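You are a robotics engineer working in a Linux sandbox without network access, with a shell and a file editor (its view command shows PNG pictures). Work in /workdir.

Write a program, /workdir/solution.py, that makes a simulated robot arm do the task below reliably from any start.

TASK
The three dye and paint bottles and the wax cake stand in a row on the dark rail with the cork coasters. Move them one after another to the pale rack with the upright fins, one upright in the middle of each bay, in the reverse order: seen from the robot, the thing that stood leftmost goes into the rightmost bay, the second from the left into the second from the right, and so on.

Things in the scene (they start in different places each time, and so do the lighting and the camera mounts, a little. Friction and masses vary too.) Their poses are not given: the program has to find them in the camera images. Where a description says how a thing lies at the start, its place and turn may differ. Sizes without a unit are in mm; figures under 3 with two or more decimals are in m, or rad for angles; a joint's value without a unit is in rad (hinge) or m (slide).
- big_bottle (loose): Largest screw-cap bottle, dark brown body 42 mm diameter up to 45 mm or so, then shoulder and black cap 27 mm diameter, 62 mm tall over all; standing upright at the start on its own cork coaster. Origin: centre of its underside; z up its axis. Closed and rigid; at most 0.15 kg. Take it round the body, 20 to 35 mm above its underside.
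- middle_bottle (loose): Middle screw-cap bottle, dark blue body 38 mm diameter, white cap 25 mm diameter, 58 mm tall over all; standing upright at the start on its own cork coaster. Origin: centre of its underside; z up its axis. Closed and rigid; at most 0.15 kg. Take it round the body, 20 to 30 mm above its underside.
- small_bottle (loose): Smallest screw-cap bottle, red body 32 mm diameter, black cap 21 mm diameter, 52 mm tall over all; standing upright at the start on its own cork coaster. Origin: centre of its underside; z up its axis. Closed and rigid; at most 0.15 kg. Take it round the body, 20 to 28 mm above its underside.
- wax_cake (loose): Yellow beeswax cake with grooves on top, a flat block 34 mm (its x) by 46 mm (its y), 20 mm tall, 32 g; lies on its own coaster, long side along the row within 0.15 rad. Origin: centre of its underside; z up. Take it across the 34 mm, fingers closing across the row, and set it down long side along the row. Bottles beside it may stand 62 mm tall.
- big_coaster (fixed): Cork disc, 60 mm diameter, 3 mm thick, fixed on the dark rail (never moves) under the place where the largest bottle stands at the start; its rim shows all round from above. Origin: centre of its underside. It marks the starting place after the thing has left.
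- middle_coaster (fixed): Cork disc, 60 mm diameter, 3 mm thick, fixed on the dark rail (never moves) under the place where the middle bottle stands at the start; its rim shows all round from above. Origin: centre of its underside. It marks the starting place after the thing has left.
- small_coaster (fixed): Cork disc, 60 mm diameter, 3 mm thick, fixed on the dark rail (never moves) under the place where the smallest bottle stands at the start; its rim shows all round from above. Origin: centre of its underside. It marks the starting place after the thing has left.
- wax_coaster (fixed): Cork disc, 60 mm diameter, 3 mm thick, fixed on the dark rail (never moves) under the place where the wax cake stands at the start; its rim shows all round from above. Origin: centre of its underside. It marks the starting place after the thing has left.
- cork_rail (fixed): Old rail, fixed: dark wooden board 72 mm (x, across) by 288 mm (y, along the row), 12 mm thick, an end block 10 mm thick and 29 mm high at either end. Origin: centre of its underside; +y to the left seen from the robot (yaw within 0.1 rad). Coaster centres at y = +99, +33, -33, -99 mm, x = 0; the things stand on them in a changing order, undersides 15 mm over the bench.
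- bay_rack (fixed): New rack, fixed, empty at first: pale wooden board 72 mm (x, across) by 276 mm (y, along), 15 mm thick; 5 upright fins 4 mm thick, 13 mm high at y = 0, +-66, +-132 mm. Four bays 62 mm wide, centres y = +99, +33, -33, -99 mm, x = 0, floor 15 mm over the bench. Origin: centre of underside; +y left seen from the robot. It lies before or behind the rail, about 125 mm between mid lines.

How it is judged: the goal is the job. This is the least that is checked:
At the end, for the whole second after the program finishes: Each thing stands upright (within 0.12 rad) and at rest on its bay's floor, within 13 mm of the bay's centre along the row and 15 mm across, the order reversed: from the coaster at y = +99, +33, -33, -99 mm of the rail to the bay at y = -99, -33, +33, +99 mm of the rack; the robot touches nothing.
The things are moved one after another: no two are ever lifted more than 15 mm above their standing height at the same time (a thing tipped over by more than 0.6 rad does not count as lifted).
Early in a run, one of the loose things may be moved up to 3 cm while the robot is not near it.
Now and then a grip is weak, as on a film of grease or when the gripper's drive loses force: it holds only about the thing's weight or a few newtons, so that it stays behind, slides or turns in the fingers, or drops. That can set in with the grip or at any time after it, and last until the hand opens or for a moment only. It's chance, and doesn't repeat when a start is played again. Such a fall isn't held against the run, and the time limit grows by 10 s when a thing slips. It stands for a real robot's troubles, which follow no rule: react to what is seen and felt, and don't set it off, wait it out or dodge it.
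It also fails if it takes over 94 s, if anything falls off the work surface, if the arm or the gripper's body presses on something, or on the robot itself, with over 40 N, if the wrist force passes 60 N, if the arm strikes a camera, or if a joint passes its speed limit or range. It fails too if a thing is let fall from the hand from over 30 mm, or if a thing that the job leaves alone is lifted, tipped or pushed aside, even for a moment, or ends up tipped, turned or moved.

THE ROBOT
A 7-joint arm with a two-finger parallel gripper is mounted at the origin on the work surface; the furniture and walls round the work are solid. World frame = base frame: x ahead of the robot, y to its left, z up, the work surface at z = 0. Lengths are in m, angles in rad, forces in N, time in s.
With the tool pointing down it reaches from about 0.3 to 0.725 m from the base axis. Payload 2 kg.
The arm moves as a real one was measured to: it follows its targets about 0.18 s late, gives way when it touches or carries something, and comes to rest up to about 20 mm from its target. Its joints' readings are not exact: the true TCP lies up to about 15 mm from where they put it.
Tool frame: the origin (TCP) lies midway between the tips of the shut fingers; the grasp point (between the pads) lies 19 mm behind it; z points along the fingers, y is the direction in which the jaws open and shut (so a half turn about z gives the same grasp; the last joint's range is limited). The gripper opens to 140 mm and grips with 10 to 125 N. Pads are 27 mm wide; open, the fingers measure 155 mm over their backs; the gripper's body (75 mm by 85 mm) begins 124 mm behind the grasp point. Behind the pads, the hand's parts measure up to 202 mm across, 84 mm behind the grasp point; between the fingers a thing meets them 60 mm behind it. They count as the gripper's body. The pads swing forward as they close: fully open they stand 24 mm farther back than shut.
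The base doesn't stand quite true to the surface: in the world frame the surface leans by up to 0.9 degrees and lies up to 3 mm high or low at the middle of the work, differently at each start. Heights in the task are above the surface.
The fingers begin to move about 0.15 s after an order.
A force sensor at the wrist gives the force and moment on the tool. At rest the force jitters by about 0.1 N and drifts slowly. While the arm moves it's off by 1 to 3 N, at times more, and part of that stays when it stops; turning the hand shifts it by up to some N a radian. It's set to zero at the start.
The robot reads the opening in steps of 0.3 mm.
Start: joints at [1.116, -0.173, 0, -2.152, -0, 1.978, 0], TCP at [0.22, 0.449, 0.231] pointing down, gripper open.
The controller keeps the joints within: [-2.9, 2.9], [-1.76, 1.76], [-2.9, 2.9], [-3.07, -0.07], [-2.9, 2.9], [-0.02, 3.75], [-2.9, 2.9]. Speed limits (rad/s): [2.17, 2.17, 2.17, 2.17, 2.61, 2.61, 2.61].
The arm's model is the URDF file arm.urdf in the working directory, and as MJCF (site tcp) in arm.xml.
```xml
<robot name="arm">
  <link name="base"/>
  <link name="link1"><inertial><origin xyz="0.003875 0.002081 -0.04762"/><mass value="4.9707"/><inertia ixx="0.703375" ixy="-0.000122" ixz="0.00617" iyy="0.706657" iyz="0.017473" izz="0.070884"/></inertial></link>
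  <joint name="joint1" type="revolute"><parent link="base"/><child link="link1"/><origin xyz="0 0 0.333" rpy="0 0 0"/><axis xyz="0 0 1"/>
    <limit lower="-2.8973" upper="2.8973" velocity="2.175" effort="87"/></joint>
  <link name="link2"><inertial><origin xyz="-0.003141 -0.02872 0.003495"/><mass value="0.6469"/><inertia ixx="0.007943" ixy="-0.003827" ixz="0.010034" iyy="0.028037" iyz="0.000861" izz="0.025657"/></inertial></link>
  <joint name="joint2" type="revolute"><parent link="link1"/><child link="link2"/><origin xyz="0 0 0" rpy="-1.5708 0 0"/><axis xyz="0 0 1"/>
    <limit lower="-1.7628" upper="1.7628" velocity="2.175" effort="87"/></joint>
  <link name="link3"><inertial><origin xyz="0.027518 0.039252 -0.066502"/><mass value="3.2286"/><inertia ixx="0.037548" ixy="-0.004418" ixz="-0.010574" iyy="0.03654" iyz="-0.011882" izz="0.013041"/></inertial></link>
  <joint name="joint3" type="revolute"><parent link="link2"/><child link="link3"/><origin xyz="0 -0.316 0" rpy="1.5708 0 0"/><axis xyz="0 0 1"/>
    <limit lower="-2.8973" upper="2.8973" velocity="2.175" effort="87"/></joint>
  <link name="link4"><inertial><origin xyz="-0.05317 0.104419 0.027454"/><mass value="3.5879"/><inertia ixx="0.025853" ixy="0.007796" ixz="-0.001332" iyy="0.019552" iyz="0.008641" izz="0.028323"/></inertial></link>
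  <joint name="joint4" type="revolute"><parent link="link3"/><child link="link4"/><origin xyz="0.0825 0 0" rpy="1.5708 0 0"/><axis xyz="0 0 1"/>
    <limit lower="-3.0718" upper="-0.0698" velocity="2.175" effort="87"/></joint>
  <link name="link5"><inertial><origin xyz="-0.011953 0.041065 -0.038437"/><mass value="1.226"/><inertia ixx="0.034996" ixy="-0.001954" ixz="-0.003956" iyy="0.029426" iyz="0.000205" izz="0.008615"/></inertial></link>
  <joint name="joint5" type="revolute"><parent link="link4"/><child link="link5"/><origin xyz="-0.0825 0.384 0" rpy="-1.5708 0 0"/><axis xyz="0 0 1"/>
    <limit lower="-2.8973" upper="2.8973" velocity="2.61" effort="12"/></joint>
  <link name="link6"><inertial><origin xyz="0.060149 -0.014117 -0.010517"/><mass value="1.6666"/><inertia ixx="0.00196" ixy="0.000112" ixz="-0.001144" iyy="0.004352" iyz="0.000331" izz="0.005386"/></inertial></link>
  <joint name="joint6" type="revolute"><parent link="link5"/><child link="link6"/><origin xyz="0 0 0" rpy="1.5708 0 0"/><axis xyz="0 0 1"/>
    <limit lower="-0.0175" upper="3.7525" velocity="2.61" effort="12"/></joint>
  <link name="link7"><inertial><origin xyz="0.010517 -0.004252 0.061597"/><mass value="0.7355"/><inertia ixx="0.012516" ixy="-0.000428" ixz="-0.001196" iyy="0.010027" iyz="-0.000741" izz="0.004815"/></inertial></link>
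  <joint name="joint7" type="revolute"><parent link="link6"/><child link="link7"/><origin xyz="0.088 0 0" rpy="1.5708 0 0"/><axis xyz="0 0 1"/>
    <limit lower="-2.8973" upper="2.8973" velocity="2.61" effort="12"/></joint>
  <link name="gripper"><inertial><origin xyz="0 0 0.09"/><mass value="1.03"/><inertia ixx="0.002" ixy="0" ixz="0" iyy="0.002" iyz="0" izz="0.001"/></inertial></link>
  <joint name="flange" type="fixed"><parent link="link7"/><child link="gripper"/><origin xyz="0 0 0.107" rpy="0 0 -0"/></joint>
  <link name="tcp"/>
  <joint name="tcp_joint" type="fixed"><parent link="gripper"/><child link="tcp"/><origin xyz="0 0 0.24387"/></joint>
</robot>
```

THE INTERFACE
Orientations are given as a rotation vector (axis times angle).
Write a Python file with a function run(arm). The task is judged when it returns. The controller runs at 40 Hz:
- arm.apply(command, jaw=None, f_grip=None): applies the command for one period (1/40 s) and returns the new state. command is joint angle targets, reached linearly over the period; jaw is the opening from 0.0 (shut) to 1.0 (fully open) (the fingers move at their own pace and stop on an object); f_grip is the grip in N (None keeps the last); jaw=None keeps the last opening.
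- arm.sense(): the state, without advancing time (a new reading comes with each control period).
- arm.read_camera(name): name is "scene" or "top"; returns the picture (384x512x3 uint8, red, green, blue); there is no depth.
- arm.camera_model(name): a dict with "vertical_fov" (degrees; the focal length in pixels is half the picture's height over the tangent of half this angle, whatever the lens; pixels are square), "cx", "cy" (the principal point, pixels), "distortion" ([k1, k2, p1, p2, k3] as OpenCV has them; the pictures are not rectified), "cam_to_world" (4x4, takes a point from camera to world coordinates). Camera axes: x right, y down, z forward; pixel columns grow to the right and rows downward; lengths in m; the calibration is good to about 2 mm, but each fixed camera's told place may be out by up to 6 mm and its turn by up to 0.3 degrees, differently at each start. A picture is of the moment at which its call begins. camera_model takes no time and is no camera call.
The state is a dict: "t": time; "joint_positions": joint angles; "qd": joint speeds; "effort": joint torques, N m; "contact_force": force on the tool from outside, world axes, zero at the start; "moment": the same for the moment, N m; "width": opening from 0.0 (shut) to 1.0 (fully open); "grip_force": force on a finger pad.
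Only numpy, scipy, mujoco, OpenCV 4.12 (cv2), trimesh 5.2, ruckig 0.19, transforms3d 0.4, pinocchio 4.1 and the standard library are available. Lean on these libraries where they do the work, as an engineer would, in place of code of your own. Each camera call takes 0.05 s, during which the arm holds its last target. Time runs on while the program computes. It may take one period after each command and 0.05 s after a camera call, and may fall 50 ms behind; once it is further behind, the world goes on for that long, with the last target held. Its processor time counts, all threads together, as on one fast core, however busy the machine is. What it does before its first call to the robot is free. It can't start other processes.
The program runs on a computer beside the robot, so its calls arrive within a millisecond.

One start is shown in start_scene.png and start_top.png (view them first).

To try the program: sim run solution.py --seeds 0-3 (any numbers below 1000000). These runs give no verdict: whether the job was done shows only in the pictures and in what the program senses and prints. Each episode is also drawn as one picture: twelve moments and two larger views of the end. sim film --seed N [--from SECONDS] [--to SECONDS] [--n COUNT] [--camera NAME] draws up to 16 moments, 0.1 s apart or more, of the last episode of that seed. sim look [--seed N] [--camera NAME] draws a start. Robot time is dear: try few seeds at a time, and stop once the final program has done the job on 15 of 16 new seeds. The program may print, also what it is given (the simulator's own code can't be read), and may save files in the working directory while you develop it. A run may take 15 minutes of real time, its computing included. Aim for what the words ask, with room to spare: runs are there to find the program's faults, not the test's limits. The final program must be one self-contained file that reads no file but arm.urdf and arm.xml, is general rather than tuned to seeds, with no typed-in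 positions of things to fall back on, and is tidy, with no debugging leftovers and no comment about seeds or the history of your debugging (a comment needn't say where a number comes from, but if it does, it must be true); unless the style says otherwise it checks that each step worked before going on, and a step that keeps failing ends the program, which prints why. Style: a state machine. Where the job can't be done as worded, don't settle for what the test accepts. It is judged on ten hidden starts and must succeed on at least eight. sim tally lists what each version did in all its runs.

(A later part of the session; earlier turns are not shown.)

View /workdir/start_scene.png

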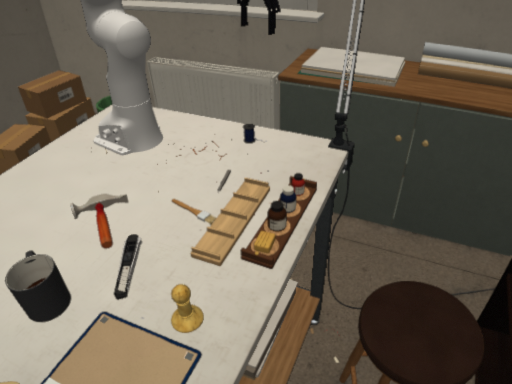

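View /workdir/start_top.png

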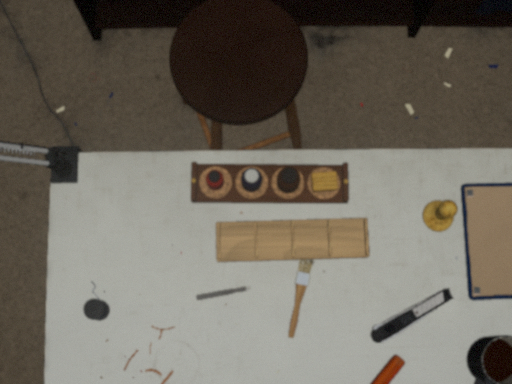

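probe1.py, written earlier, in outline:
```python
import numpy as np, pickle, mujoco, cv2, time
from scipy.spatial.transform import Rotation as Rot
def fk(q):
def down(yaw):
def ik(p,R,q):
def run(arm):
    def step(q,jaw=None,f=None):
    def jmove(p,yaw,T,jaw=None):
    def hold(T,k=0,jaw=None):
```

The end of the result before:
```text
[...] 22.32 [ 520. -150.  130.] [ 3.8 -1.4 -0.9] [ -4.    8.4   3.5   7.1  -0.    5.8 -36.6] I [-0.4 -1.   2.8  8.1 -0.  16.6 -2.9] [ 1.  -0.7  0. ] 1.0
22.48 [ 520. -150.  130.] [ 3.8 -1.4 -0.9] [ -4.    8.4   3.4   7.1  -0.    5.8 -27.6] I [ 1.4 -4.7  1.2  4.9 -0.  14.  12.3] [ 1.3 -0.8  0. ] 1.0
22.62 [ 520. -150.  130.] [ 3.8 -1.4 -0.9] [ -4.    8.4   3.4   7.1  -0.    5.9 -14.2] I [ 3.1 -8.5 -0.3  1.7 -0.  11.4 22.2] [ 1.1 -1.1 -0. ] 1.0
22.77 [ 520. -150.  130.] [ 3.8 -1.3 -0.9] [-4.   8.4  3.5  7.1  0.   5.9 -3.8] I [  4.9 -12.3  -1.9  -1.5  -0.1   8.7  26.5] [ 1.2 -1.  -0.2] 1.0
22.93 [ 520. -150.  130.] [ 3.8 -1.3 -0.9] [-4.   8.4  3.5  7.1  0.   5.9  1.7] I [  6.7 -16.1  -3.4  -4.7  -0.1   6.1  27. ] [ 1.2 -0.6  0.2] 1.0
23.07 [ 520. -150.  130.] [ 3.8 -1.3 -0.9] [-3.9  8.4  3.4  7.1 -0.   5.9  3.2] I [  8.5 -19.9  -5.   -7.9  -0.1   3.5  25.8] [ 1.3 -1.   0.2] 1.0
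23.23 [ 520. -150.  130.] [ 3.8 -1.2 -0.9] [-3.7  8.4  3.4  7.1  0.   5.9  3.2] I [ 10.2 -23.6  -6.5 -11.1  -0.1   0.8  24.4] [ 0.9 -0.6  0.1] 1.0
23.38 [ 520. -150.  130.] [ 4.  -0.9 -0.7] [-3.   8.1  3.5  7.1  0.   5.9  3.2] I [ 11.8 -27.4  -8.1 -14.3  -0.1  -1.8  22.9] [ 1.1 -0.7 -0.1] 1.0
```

```bash
cd /workdir; cat > v3.py <<'E'
import pickle,numpy as np,mujoco
from probe1 import fk,M,D
np.set_printoptions(precision=3,suppress=True,linewidth=200)
d=pickle.load(open('data/p1.pkl','rb'));L=d['log']
t=np.array([s['t'] for s in L]);q=np.array([s['joint_positions'] for s in L]);qd=np.array([s['qd'] for s in L]);u=np.array([s['qdes']+s['I'] for s in L]);ef=np.array([s['effort'] for s in L])
qdd=np.gradient(qd,t,axis=0)
print('noise',q[100:118].std(0)*1e3,qd[100:118].std(0)*1e3,ef[100:118].std(0))
for j in (0,1,2,3,5,6):
  for lag in (0,1,2,3):
    ul=np.roll(u,lag,0)
    m=(abs(qd[:,j])>.015)&(t>.2)
    A=np.c_[qd[:,j],np.sign(qd[:,j]),qdd[:,j],np.ones(len(t))][m];b=(ul-q)[m,j]
    x=np.linalg.lstsq(A,b,rcond=None)[0];print(j,lag,x,np.std(A@x-b),m.sum())
G=[];ID=[];Js=[]
for a,b,c in zip(q,qd,qdd):
    D.qpos[:]=a;D.qvel[:]=b;mujoco.mj_forward(M,D);Mm=np.zeros((7,7));mujoco.mj_fullM(M,D,Mm) if False else None
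    r=np.zeros(7);mujoco.mj_mulM(M,D,r,c);ID.append(r+D.qfrc_bias)
    D.qvel[:]=0;mujoco.mj_forward(M,D);G.append(D.qfrc_bias.copy())
    J=np.zeros((6,7));mujoco.mj_jac(M,D,J[:3],J[3:],D.xpos[-1],M.nbody-1);Js.append(J)
G=np.array(G);ID=np.array(ID);Js=np.array(Js)
for i in range(0,330,8): print(f'{t[i]:.2f}',(ef-G)[i],(ef-ID)[i],(u-q)[i])
E
python v3.py
```

```text
noise [0.022 0.019 0.015 0.016 0.02  0.038 0.014] [0.296 0.421 0.458 0.54  0.542 0.778 0.408] [0.006 0.006 0.006 0.006 0.006 0.007 0.007]
0 0 [ 0.165  0.015  0.017 -0.005] 0.0038170631874868623 214
0 1 [ 0.142  0.015  0.013 -0.005] 0.003874594850885407 214
0 2 [ 0.119  0.014  0.01  -0.004] 0.004012277008388245 214
0 3 [ 0.096  0.014  0.007 -0.004] 0.004178929261554734 214
1 0 [ 0.189  0.021  0.029 -0.019] 0.010033299352481323 343
1 1 [ 0.175  0.02   0.025 -0.019] 0.009280554717534827 343
1 2 [ 0.159  0.019  0.021 -0.019] 0.008786654303366163 343
1 3 [ 0.142  0.018  0.017 -0.019] 0.008525853708056091 343
2 0 [ 0.586 -0.004  0.011  0.004] 0.008657427699975637 68
2 1 [ 0.569 -0.004  0.01   0.004] 0.008468534517624058 68
2 2 [ 0.55  -0.004  0.009  0.004] 0.008263115157551617 68
2 3 [ 0.529 -0.003  0.008  0.005] 0.008042113503482091 68
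3 0 [ 0.203  0.019  0.02  -0.008] 0.016525296539881378 250
3 1 [ 0.184  0.018  0.016 -0.007] 0.016212976186589723 250
3 2 [ 0.164  0.018  0.013 -0.007] 0.015981628739945266 250
3 3 [ 0.144  0.017  0.01  -0.007] 0.01581861251389255 250
5 0 [0.165 0.026 0.015 0.002] 0.009526074239821306 230
5 1 [0.145 0.026 0.012 0.002] 0.00855908082200618 230
5 2 [0.124 0.026 0.009 0.002] 0.007840797454712499 230
5 3 [0.102 0.026 0.006 0.002] 0.007334854643548318 230
6 0 [0.186 0.02  0.013 0.003] 0.0039461969660579185 282
6 1 [0.162 0.02  0.008 0.003] 0.0033566193319206636 282
6 2 [0.139 0.019 0.005 0.003] 0.003134610888291441 282
6 3 [0.114 0.019 0.002 0.003] 0.0031048184681716075 282
0.12 [-0.09  -1.228 -0.125  0.321  0.013  0.056 -0.061] [-0.045 -1.266 -0.091  0.35   0.015  0.056 -0.06 ] [-0. -0.  0.  0.  0. -0.  0.]
0.33 [-0.594 -1.018 -0.498  0.134 -0.025  0.021 -0.019] [-0.601 -1.03  -0.503  0.148 -0.026  0.025 -0.018] [-0.01  -0.004  0.    -0.003  0.     0.001  0.   ]
0.53 [-2.924 -1.266 -2.386 -0.265 -0.139 -0.006  0.162] [-1.183 -1.106 -0.875 -0.315 -0.062 -0.004  0.15 ] [-0.053 -0.016  0.    -0.016 -0.     0.004  0.   ]
0.72 [-3.133 -2.336 -2.789 -0.631 -0.256  0.067  0.062] [-1.017 -2.593 -0.926 -0.276 -0.153  0.143  0.049] [-0.104 -0.037  0.    -0.04   0.     0.011  0.   ]
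0.93 [-2.6   -3.978 -2.318 -0.521 -0.345  0.36  -0.114] [-0.908 -3.231 -0.84  -0.28  -0.267  0.462 -0.125] [-0.146 -0.066  0.002 -0.069 -0.     0.021  0.   ]
1.12 [-1.691 -4.044 -1.466 -0.58  -0.365  0.687 -0.316] [-0.859 -3.1   -0.807 -0.281 -0.319  0.824 -0.321] [-0.174 -0.086  0.007 -0.09  -0.     0.033 -0.   ]
1.32 [-0.726 -3.515 -0.571 -0.716 -0.372  0.724 -0.453] [-0.851 -2.927 -0.801 -0.329 -0.368  0.853 -0.452] [-0.181 -0.091  0.01  -0.099  0.     0.041 -0.   ]
1.52 [ 0.039 -3.199  0.097 -0.584 -0.342  0.755 -0.501] [-0.903 -2.883 -0.852 -0.285 -0.377  0.866 -0.493] [-0.166 -0.088  0.013 -0.095  0.     0.041  0.   ]
1.73 [ 0.458 -2.887  0.514 -0.396 -0.283  0.815 -0.483] [-0.936 -2.748 -0.756 -0.293 -0.338  0.87  -0.472] [-0.132 -0.078  0.013 -0.082  0.     0.039  0.   ]
1.93 [ 0.569 -2.564  0.801 -0.227 -0.194  0.856 -0.403] [-1.031 -2.639 -0.578 -0.286 -0.264  0.864 -0.39 ] [-0.087 -0.063  0.013 -0.063  0.     0.035  0.   ]
2.12 [ 0.35  -2.375  0.878 -0.148 -0.108  0.884 -0.273] [-1.126 -2.575 -0.357 -0.325 -0.174  0.853 -0.262] [-0.043 -0.047  0.013 -0.044  0.     0.03   0.   ]
2.33 [-0.257 -2.343  0.638 -0.188 -0.071  0.895 -0.112] [-1.12  -2.553 -0.068 -0.314 -0.111  0.872 -0.105] [-0.016 -0.036  0.013 -0.032  0.     0.027  0.   ]
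2.52 [-0.78  -2.455  0.338 -0.297 -0.039  0.873 -0.035] [-0.796 -2.545  0.32  -0.328 -0.039  0.866 -0.034] [-0.014 -0.033  0.013 -0.028  0.     0.026  0.   ]
2.73 [-0.772 -2.471  0.33  -0.328 -0.049  0.869 -0.029] [-0.777 -2.438  0.326 -0.371 -0.051  0.859 -0.029] [-0.014 -0.033  0.013 -0.028 -0.     0.025  0.   ]
2.92 [-0.776 -2.467  0.337 -0.318 -0.048  0.861 -0.03 ] [-0.795 -2.47   0.312 -0.312 -0.05   0.863 -0.03 ] [-0.014 -0.033  0.013 -0.028  0.     0.025  0.   ]
3.12 [-0.77  -2.473  0.334 -0.318 -0.044  0.866 -0.041] [-0.751 -2.456  0.349 -0.33  -0.042  0.867 -0.042] [-0.014 -0.033  0.013 -0.028  0.     0.025  0.   ]
3.33 [-1.017 -2.935  0.524 -0.369 -0.073  0.868 -0.007] [-1.113 -2.517  0.401 -0.325 -0.072  0.859 -0.006] [-0.022 -0.051  0.02  -0.043  0.     0.037  0.001]
3.52 [-1.184 -2.785  0.406 -0.294 -0.07   0.86   0.01 ] [-1.08  -2.531  0.478 -0.33  -0.064  0.872  0.01 ] [-0.026 -0.057  0.024 -0.046  0.     0.034  0.001]
3.73 [-1.135 -2.294  0.375 -0.314 -0.07   0.876  0.009] [-1.12  -2.488  0.447 -0.342 -0.072  0.878  0.009] [-0.024 -0.046  0.021 -0.038  0.     0.03   0.001]
3.92 [-1.107 -2.08   0.411 -0.307 -0.077  0.876  0.017] [-1.121 -2.455  0.446 -0.318 -0.081  0.87   0.017] [-0.02  -0.032  0.017 -0.028  0.     0.027  0.001]
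4.12 [-1.093 -1.963  0.404 -0.261 -0.07   0.884  0.02 ] [-1.133 -1.934  0.365 -0.311 -0.071  0.879  0.021] [-0.018 -0.023  0.016 -0.021  0.     0.025  0.001]
4.42 [-1.03  -1.419  0.357 -0.147 -0.059  0.833  0.019] [-0.977 -1.426  0.399 -0.157 -0.06   0.834  0.019] [-0.017 -0.017  0.015 -0.016  0.     0.024  0.002]
4.62 [-0.786 -0.82   0.491 -0.538 -0.049  0.88   0.054] [-0.839 -0.998  0.409 -0.267 -0.043  0.86   0.054] [-0.01  -0.004  0.015 -0.025  0.     0.045  0.008]
4.83 [ 0.65   1.425  0.76  -1.543  0.173  0.825  0.377] [ 0.321 -0.71   0.402 -0.166  0.197  0.878  0.38 ] [ 0.017  0.042  0.012 -0.045  0.     0.102  0.036]
5.03 [ 1.051  1.259  0.937 -1.309  0.237  0.797  0.485] [ 0.313 -0.678  0.369 -0.191  0.241  0.887  0.463] [ 0.044  0.081  0.005 -0.056  0.     0.142  0.063]
5.22 [ 0.258 -0.803  0.379 -0.287  0.193  0.841  0.454] [ 0.331 -0.666  0.399 -0.246  0.196  0.894  0.457] [ 0.041  0.075  0.004 -0.051  0.     0.132  0.061]
5.42 [-0.247 -2.436 -0.035  0.604  0.201  0.93   0.431] [ 0.327 -0.538  0.422 -0.435  0.172  0.873  0.447] [ 0.023  0.032  0.003 -0.033  0.     0.08   0.043]
5.62 [-0.216 -2.525 -0.115  0.632  0.204  0.975  0.441] [ 0.354 -0.496  0.325 -0.539  0.168  0.875  0.456] [ 0.006 -0.009  0.003 -0.016  0.     0.03   0.027]
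5.83 [ 0.079 -1.472  0.037 -0.045  0.21   0.881  0.461] [ 0.041 -1.435  0.005 -0.054  0.21   0.889  0.461] [ 0.003 -0.017  0.003 -0.014  0.     0.022  0.024]
6.03 [ 0.081 -1.468  0.04  -0.04   0.197  0.873  0.448] [ 0.056 -1.475  0.012 -0.05   0.198  0.871  0.447] [ 0.003 -0.017  0.003 -0.014  0.     0.022  0.024]
6.22 [ 0.08  -1.47   0.049 -0.05   0.201  0.862  0.459] [ 0.062 -1.468  0.034 -0.046  0.203  0.861  0.46 ] [ 0.003 -0.017  0.003 -0.014  0.     0.022  0.024]
6.42 [ 0.081 -1.473  0.036 -0.041  0.21   0.871  0.462] [ 0.077 -1.521  0.023  0.002  0.21   0.877  0.462] [ 0.003 -0.017  0.003 -0.014  0.     0.022  0.024]
6.62 [ 0.543 -1.247 -0.046  0.119  0.201  0.826  0.461] [ 0.323 -1.206 -0.222  0.085  0.207  0.82   0.452] [ 0.017 -0.01  -0.006 -0.008  0.     0.019  0.035]
6.83 [ 0.416 -0.908 -0.759  0.359  0.232  0.767  0.448] [ 0.371 -0.96  -0.792  0.411  0.234  0.778  0.449] [ 0.023 -0.003 -0.015 -0.002  0.     0.017  0.033]
7.03 [ 0.137 -0.548 -1.275  0.59   0.251  0.724  0.457] [ 0.361 -0.557 -1.018  0.591  0.241  0.725  0.464] [ 0.023  0.004 -0.022  0.004  0.     0.015  0.024]
7.22 [ 0.255 -0.384 -1.081  0.946  0.222  0.697  0.409] [ 0.35  -0.501 -1.033  0.991  0.221  0.706  0.407] [ 0.018  0.01  -0.02   0.01   0.     0.012  0.019]
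7.42 [ 0.401 -0.479 -0.942  1.381  0.196  0.734  0.324] [ 0.317 -0.47  -1.058  1.259  0.198  0.711  0.326] [ 0.016  0.014 -0.015  0.016  0.     0.01   0.017]
7.72 [ 0.347 -0.544 -0.945  1.196  0.157  0.597  0.263] [ 0.358 -0.496 -0.934  1.272  0.161  0.609  0.264] [ 0.015  0.01  -0.013  0.015  0.     0.008  0.014]
7.92 [ 0.456 -0.553 -0.792  1.225 -0.002  0.588 -0.056] [ 0.328 -0.501 -0.892  1.281  0.003  0.595 -0.055] [ 0.015  0.007 -0.013  0.012  0.     0.008 -0.028]
8.12 [ 0.183 -0.538 -0.886  1.275 -0.143  0.597 -0.579] [ 0.279 -0.524 -0.823  1.301 -0.129  0.601 -0.422] [ 0.012  0.007 -0.013  0.011  0.     0.008 -0.171]
8.32 [ 0.091 -0.52  -1.022  1.263 -0.002  0.59  -0.522] [ 0.063 -0.543 -1.046  1.286  0.014  0.596 -0.39 ] [ 0.011  0.007 -0.013  0.011  0.     0.008 -0.305]
8.53 [-0.029 -0.536 -1.111  1.261  0.129  0.6   -0.428] [-0.028 -0.532 -1.104  1.256  0.131  0.603 -0.371] [ 0.011  0.007 -0.013  0.011  0.     0.008 -0.372]
```

```bash
cd /workdir; cat >> v3.py <<'E'
print('----')
for lag in (0,1,2):
  e=np.roll(u,lag,0)-q; rows=[];b=[]
  for i in range(5,len(t)):
    if 15.5<t[i]<16.6: continue
    J=Js[i];Pt=J[:3].T@J[:3];Pr=J[3:].T@J[3:]
    rows.append(np.c_[np.diag(e[i]),-np.diag(qd[i]),Pt@e[i],Pr@e[i],-Pt@qd[i],-Pr@qd[i],np.eye(7)]);b.append((ef-G)[i])
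  A=np.vstack(rows);b=np.concatenate(b);x=np.linalg.lstsq(A,b,rcond=None)[0]
  print(lag,x[:7],x[7:14],x[14:18],x[18:],(A@x-b).reshape(-1,7).std(0))
for j in range(7):
  r=(ef-ID)[:,j]
  print(j,[np.round(np.percentile(r[sg*qd[:,j]>.02],[20,50,80]),2) if (sg*qd[:,j]>.02).any() else None for sg in (1,-1)])
E
python v3.py | sed -n '/----/,$p'
```

```text
----
0 [  32.883   29.897   47.356   24.536 -167.129   21.584    7.695] [6.748 6.428 7.87  5.521 9.736 2.965 1.127] [224.325   5.522  32.903   1.223] [-0.233 -0.708 -0.204  0.33  -0.02   0.206 -0.08 ] [0.231 0.223 0.139 0.297 0.092 0.167 0.199]
1 [  35.863   30.56    47.835   25.262 -103.597   23.429    9.515] [6.429 6.572 7.631 5.665 6.568 2.838 1.299] [276.011   8.455  35.598   1.581] [-0.22  -0.526 -0.209  0.181 -0.016  0.121 -0.074] [0.17  0.161 0.11  0.213 0.068 0.113 0.146]
2 [ 38.286  31.15   48.146  25.505 -46.925  24.395  10.508] [5.852 6.758 6.813 5.681 2.487 2.45  1.258] [334.58   12.064  36.726   1.892] [-0.21  -0.317 -0.216  0.005 -0.01   0.03  -0.069] [0.096 0.095 0.067 0.118 0.034 0.055 0.075]
0 [array([0.32, 0.34, 0.36]), array([-1.12, -1.05, -0.94])]
1 [array([-0.99, -0.76, -0.67]), array([-2.89, -2.72, -2.54])]
2 [array([0.39, 0.41, 0.43]), array([-1.03, -1.01, -0.83])]
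3 [array([1.49, 1.82, 1.9 ]), array([-0.33, -0.3 , -0.27])]
4 [None, None]
5 [array([0.86, 0.88, 1.12]), array([-0.59, -0.58, -0.57])]
6 [array([0.4 , 0.45, 0.46]), array([-0.46, -0.45, -0.4 ])]
```

```bash
cd /workdir; python -c "
import cv2,numpy as np
z=lambda im,x,y,w,h,k:cv2.resize(im[y:y+h,x:x+w],None,fx=k,fy=k,interpolation=cv2.INTER_CUBIC)
ims=[cv2.imread(f'pics/look_{i}.png') for i in (7,8,11,12)]
ims=[np.clip(z(im,110,130,280,140,3)*1.5,0,255).astype('uint8') for im in ims]
cv2.imwrite('m.png',np.vstack([np.hstack(ims[i:i+2]) for i in (0,2)]))
ims=[cv2.imread(f'pics/look_{i}.png') for i in (1,2,5,6)]
ims=[z(im,180,135,170,160,4) for im in ims]
cv2.imwrite('m2.png',np.vstack([np.hstack(ims[i:i+2]) for i in (0,2)]))
"
```

View /workdir/m.png

View /workdir/m2.png

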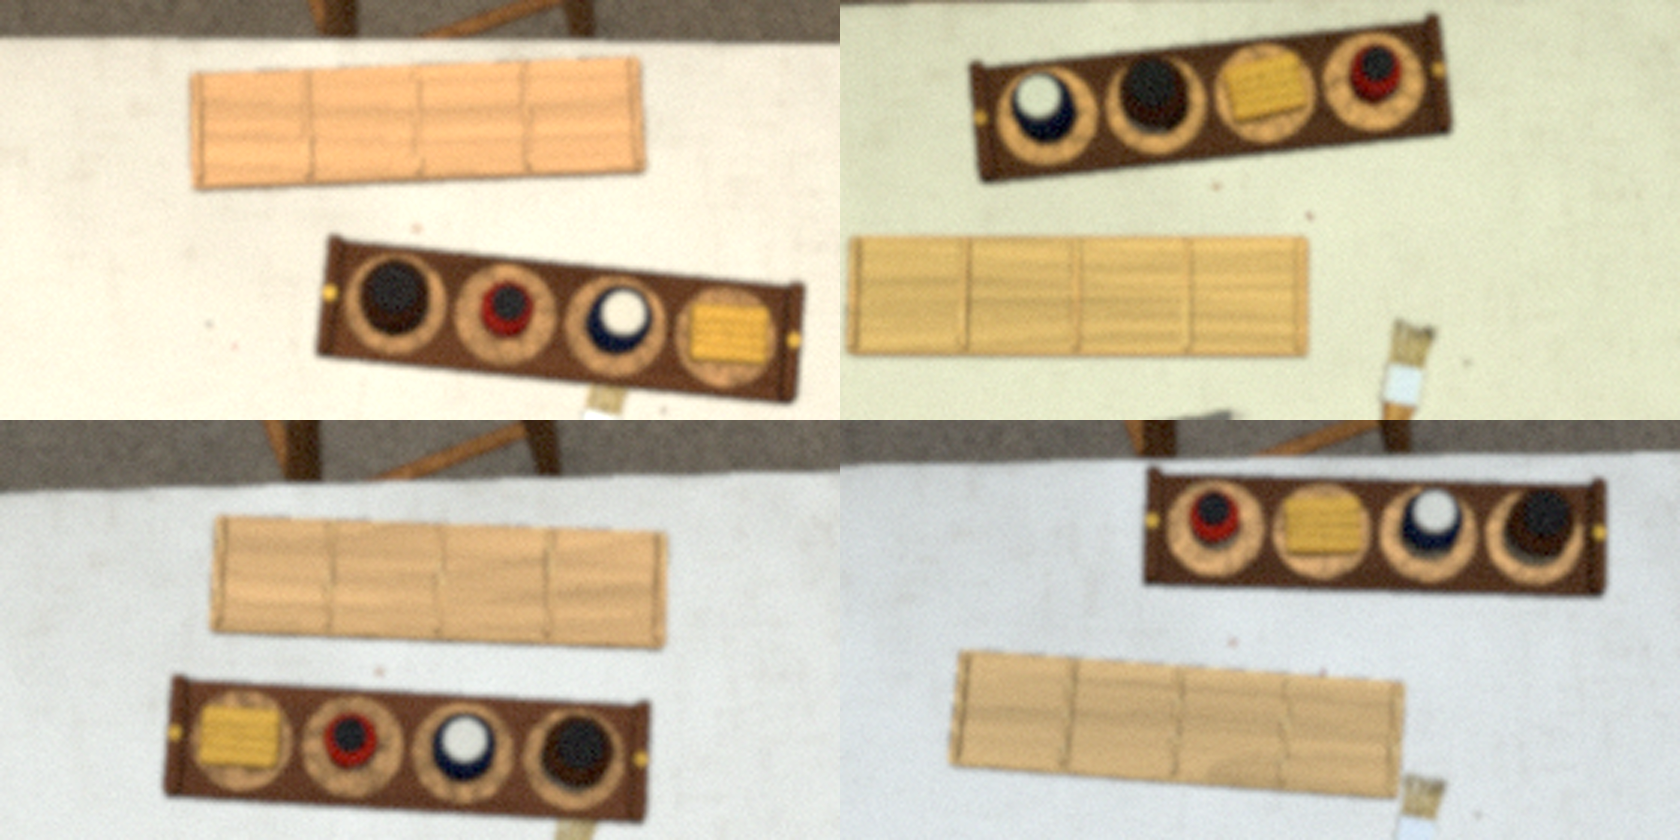

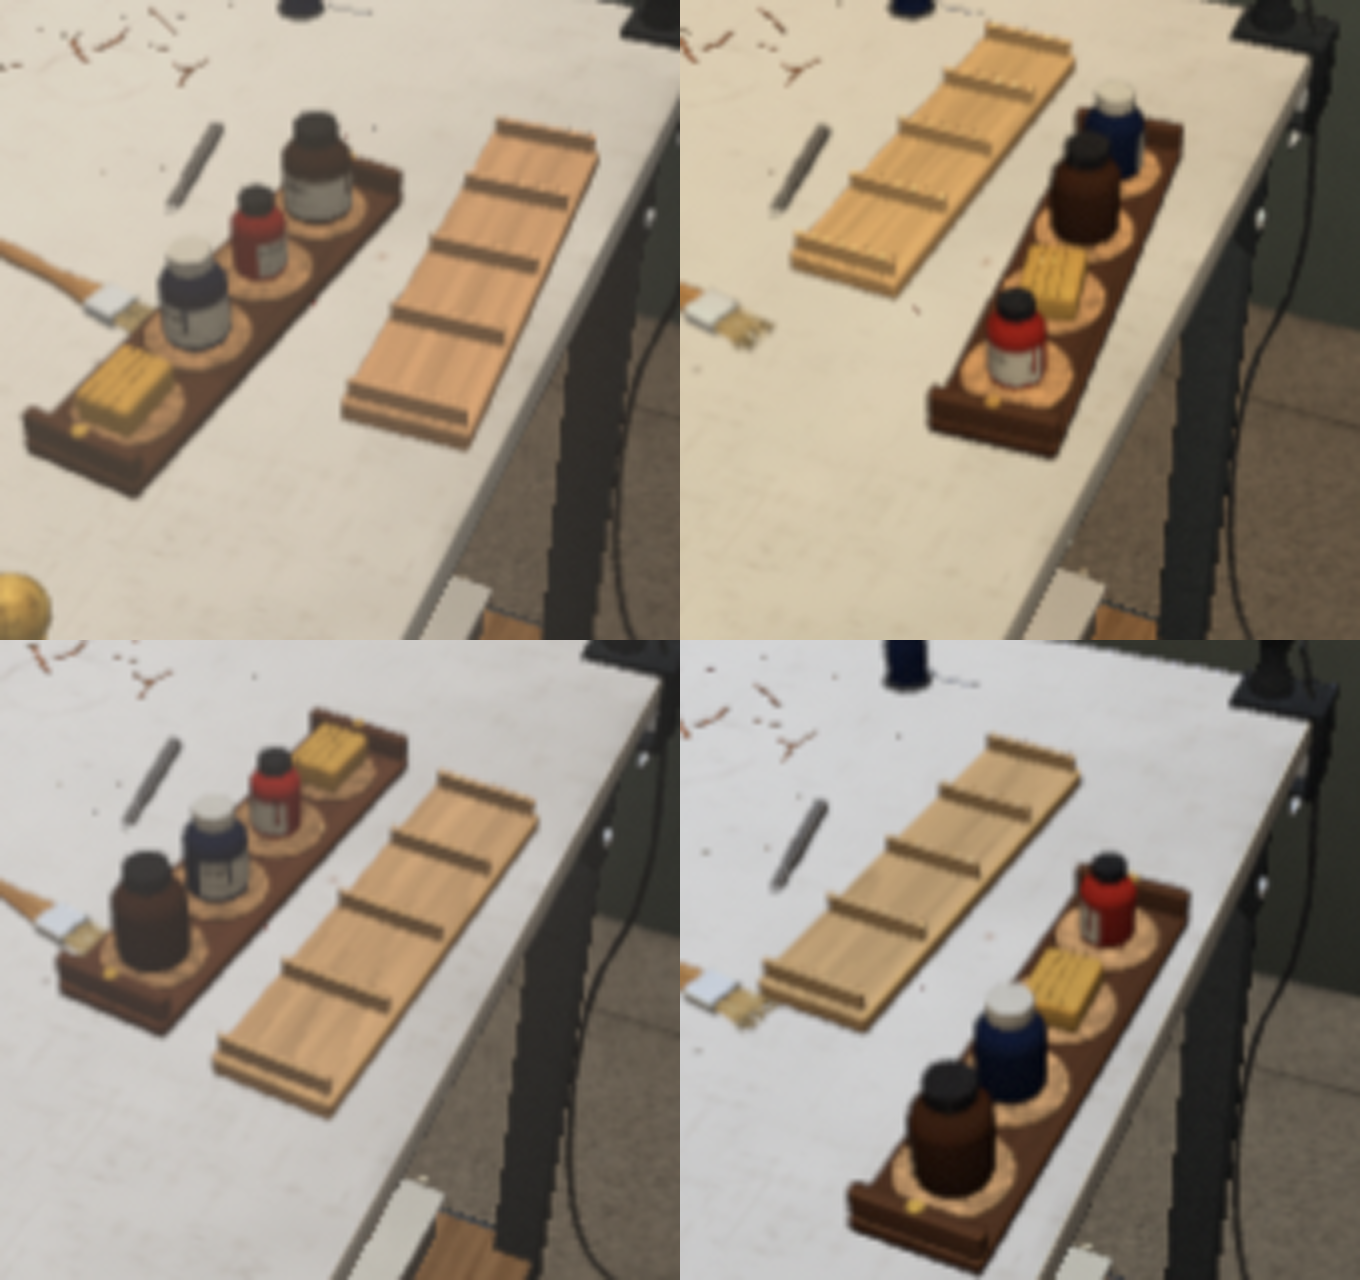

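```bash
cd /workdir; cat > grab.py <<'E'
import pickle,glob
def run(arm):
    d=dict(cams={c:arm.camera_model(c) for c in('top','scene')},top=[arm.read_camera('top') for _ in range(2)],scene=[arm.read_camera('scene') for _ in range(2)])
    k=int(d['cams']['top']['cx']*1e6)%1000000
    pickle.dump(d,open(f'data/s_{k}.pkl','wb')); print(k)
E
sim run grab.py --seeds 0-15 | grep -A1 printed | grep -v -e printed -e '--' | tr '\n' ' '
cat > surro.py <<'E'
import numpy as np,mujoco,pickle
from collections import deque
class Sur:
    def __init__(s,fs=1,bias=(-.35,-1.75,-.3,.75,0,.15,0),delay=.05):
        s.M=mujoco.MjModel.from_xml_path('arm.xml');s.M.opt.timestep=.0025;s.M.opt.gravity[:]=0
        s.M.dof_frictionloss[:]=np.array([.7,1.0,.7,1.05,.7,.73,.45])*fs;s.M.opt.noslip_iterations=5
        s.D=mujoco.MjData(s.M);s.D.qpos[:]=[1.116,-.1675,0,-2.151,0,1.978,0];s.u=s.D.qpos.copy();s.b=np.array(bias);s.t=0
        s.buf=deque([s.u.copy()]*int(delay/.0025));s.F=np.zeros(3)
    def sense(s): return dict(t=s.t,joint_positions=s.D.qpos+np.random.randn(7)*2e-5,qd=s.D.qvel+np.random.randn(7)*5e-4,contact_force=np.zeros(3),moment=np.zeros(3),width=1.,grip_force=0.)
    def apply(s,u,jaw=None,f_grip=None):
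        M,D=s.M,s.D;J=np.zeros((6,7))
        for i in range(10):
            s.buf.append(s.u+(u-s.u)*(i+1)/10);c=s.buf.popleft()
            mujoco.mj_step1(M,D);mujoco.mj_jac(M,D,J[:3],J[3:],D.xpos[-1],M.nbody-1)
            K=np.diag([40,30,50,25,35,25,10.])+J.T@np.diag([400]*3+[15]*3)@J;B=np.diag([4,6,5,5,3,2,1.])+J.T@np.diag([37]*3+[2]*3)@J
            D.qfrc_applied[:]=K@(c-D.qpos)-B@D.qvel-s.b+D.qfrc_bias+J[:3].T@s.F;mujoco.mj_step2(M,D)
        s.u=np.array(u);s.t+=.025;return s.sense()
if __name__=='__main__':
    L=pickle.load(open('data/p1.pkl','rb'))['log'][:560]
    for dl in (.025,.04,.05,.065,.08):
        S=Sur(delay=dl);E=[]
        for l in L:
            while S.t<l['t']-.03:S.apply(S.u)
            E.append(S.apply(l['qdes']+l['I'])['joint_positions']-l['joint_positions'])
        print(dl,np.round(np.std(E,0)*1e3,1))
E
python surro.py
python -c "
import pickle,cv2,numpy as np
d=pickle.load(open('data/p1.pkl','rb'));P={p['n']:p for p in d['pics']}
z=lambda im,x,y,w,h,k:cv2.resize(im[y:y+h,x:x+w],None,fx=k,fy=k,interpolation=cv2.INTER_CUBIC)
g=lambda a:(255*(a/255)**.6).astype('uint8')
cv2.imwrite('m.png',g(np.hstack([z(P[k]['scene'],240,70,90,110,6) for k in 'efg']))[...,::-1])"
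```

View /workdir/m.png

```text
    65422     65422     65422     65422     65422     65422     65422     65422     65422     65422     65422     65422     65422     65422     65422     65422 0.025 [14.7  6.9  4.3  5.1  0.   6.3 18.1]
0.04 [11.3  5.6  4.3  4.1  0.   4.5 12.3]
0.05 [9.1 4.8 4.3 3.6 0.  3.4 8.5]
0.065 [5.9 3.8 4.3 2.8 0.  2.1 3.1]
0.08 [3.4 3.  4.3 2.4 0.  2.  3.7]
```

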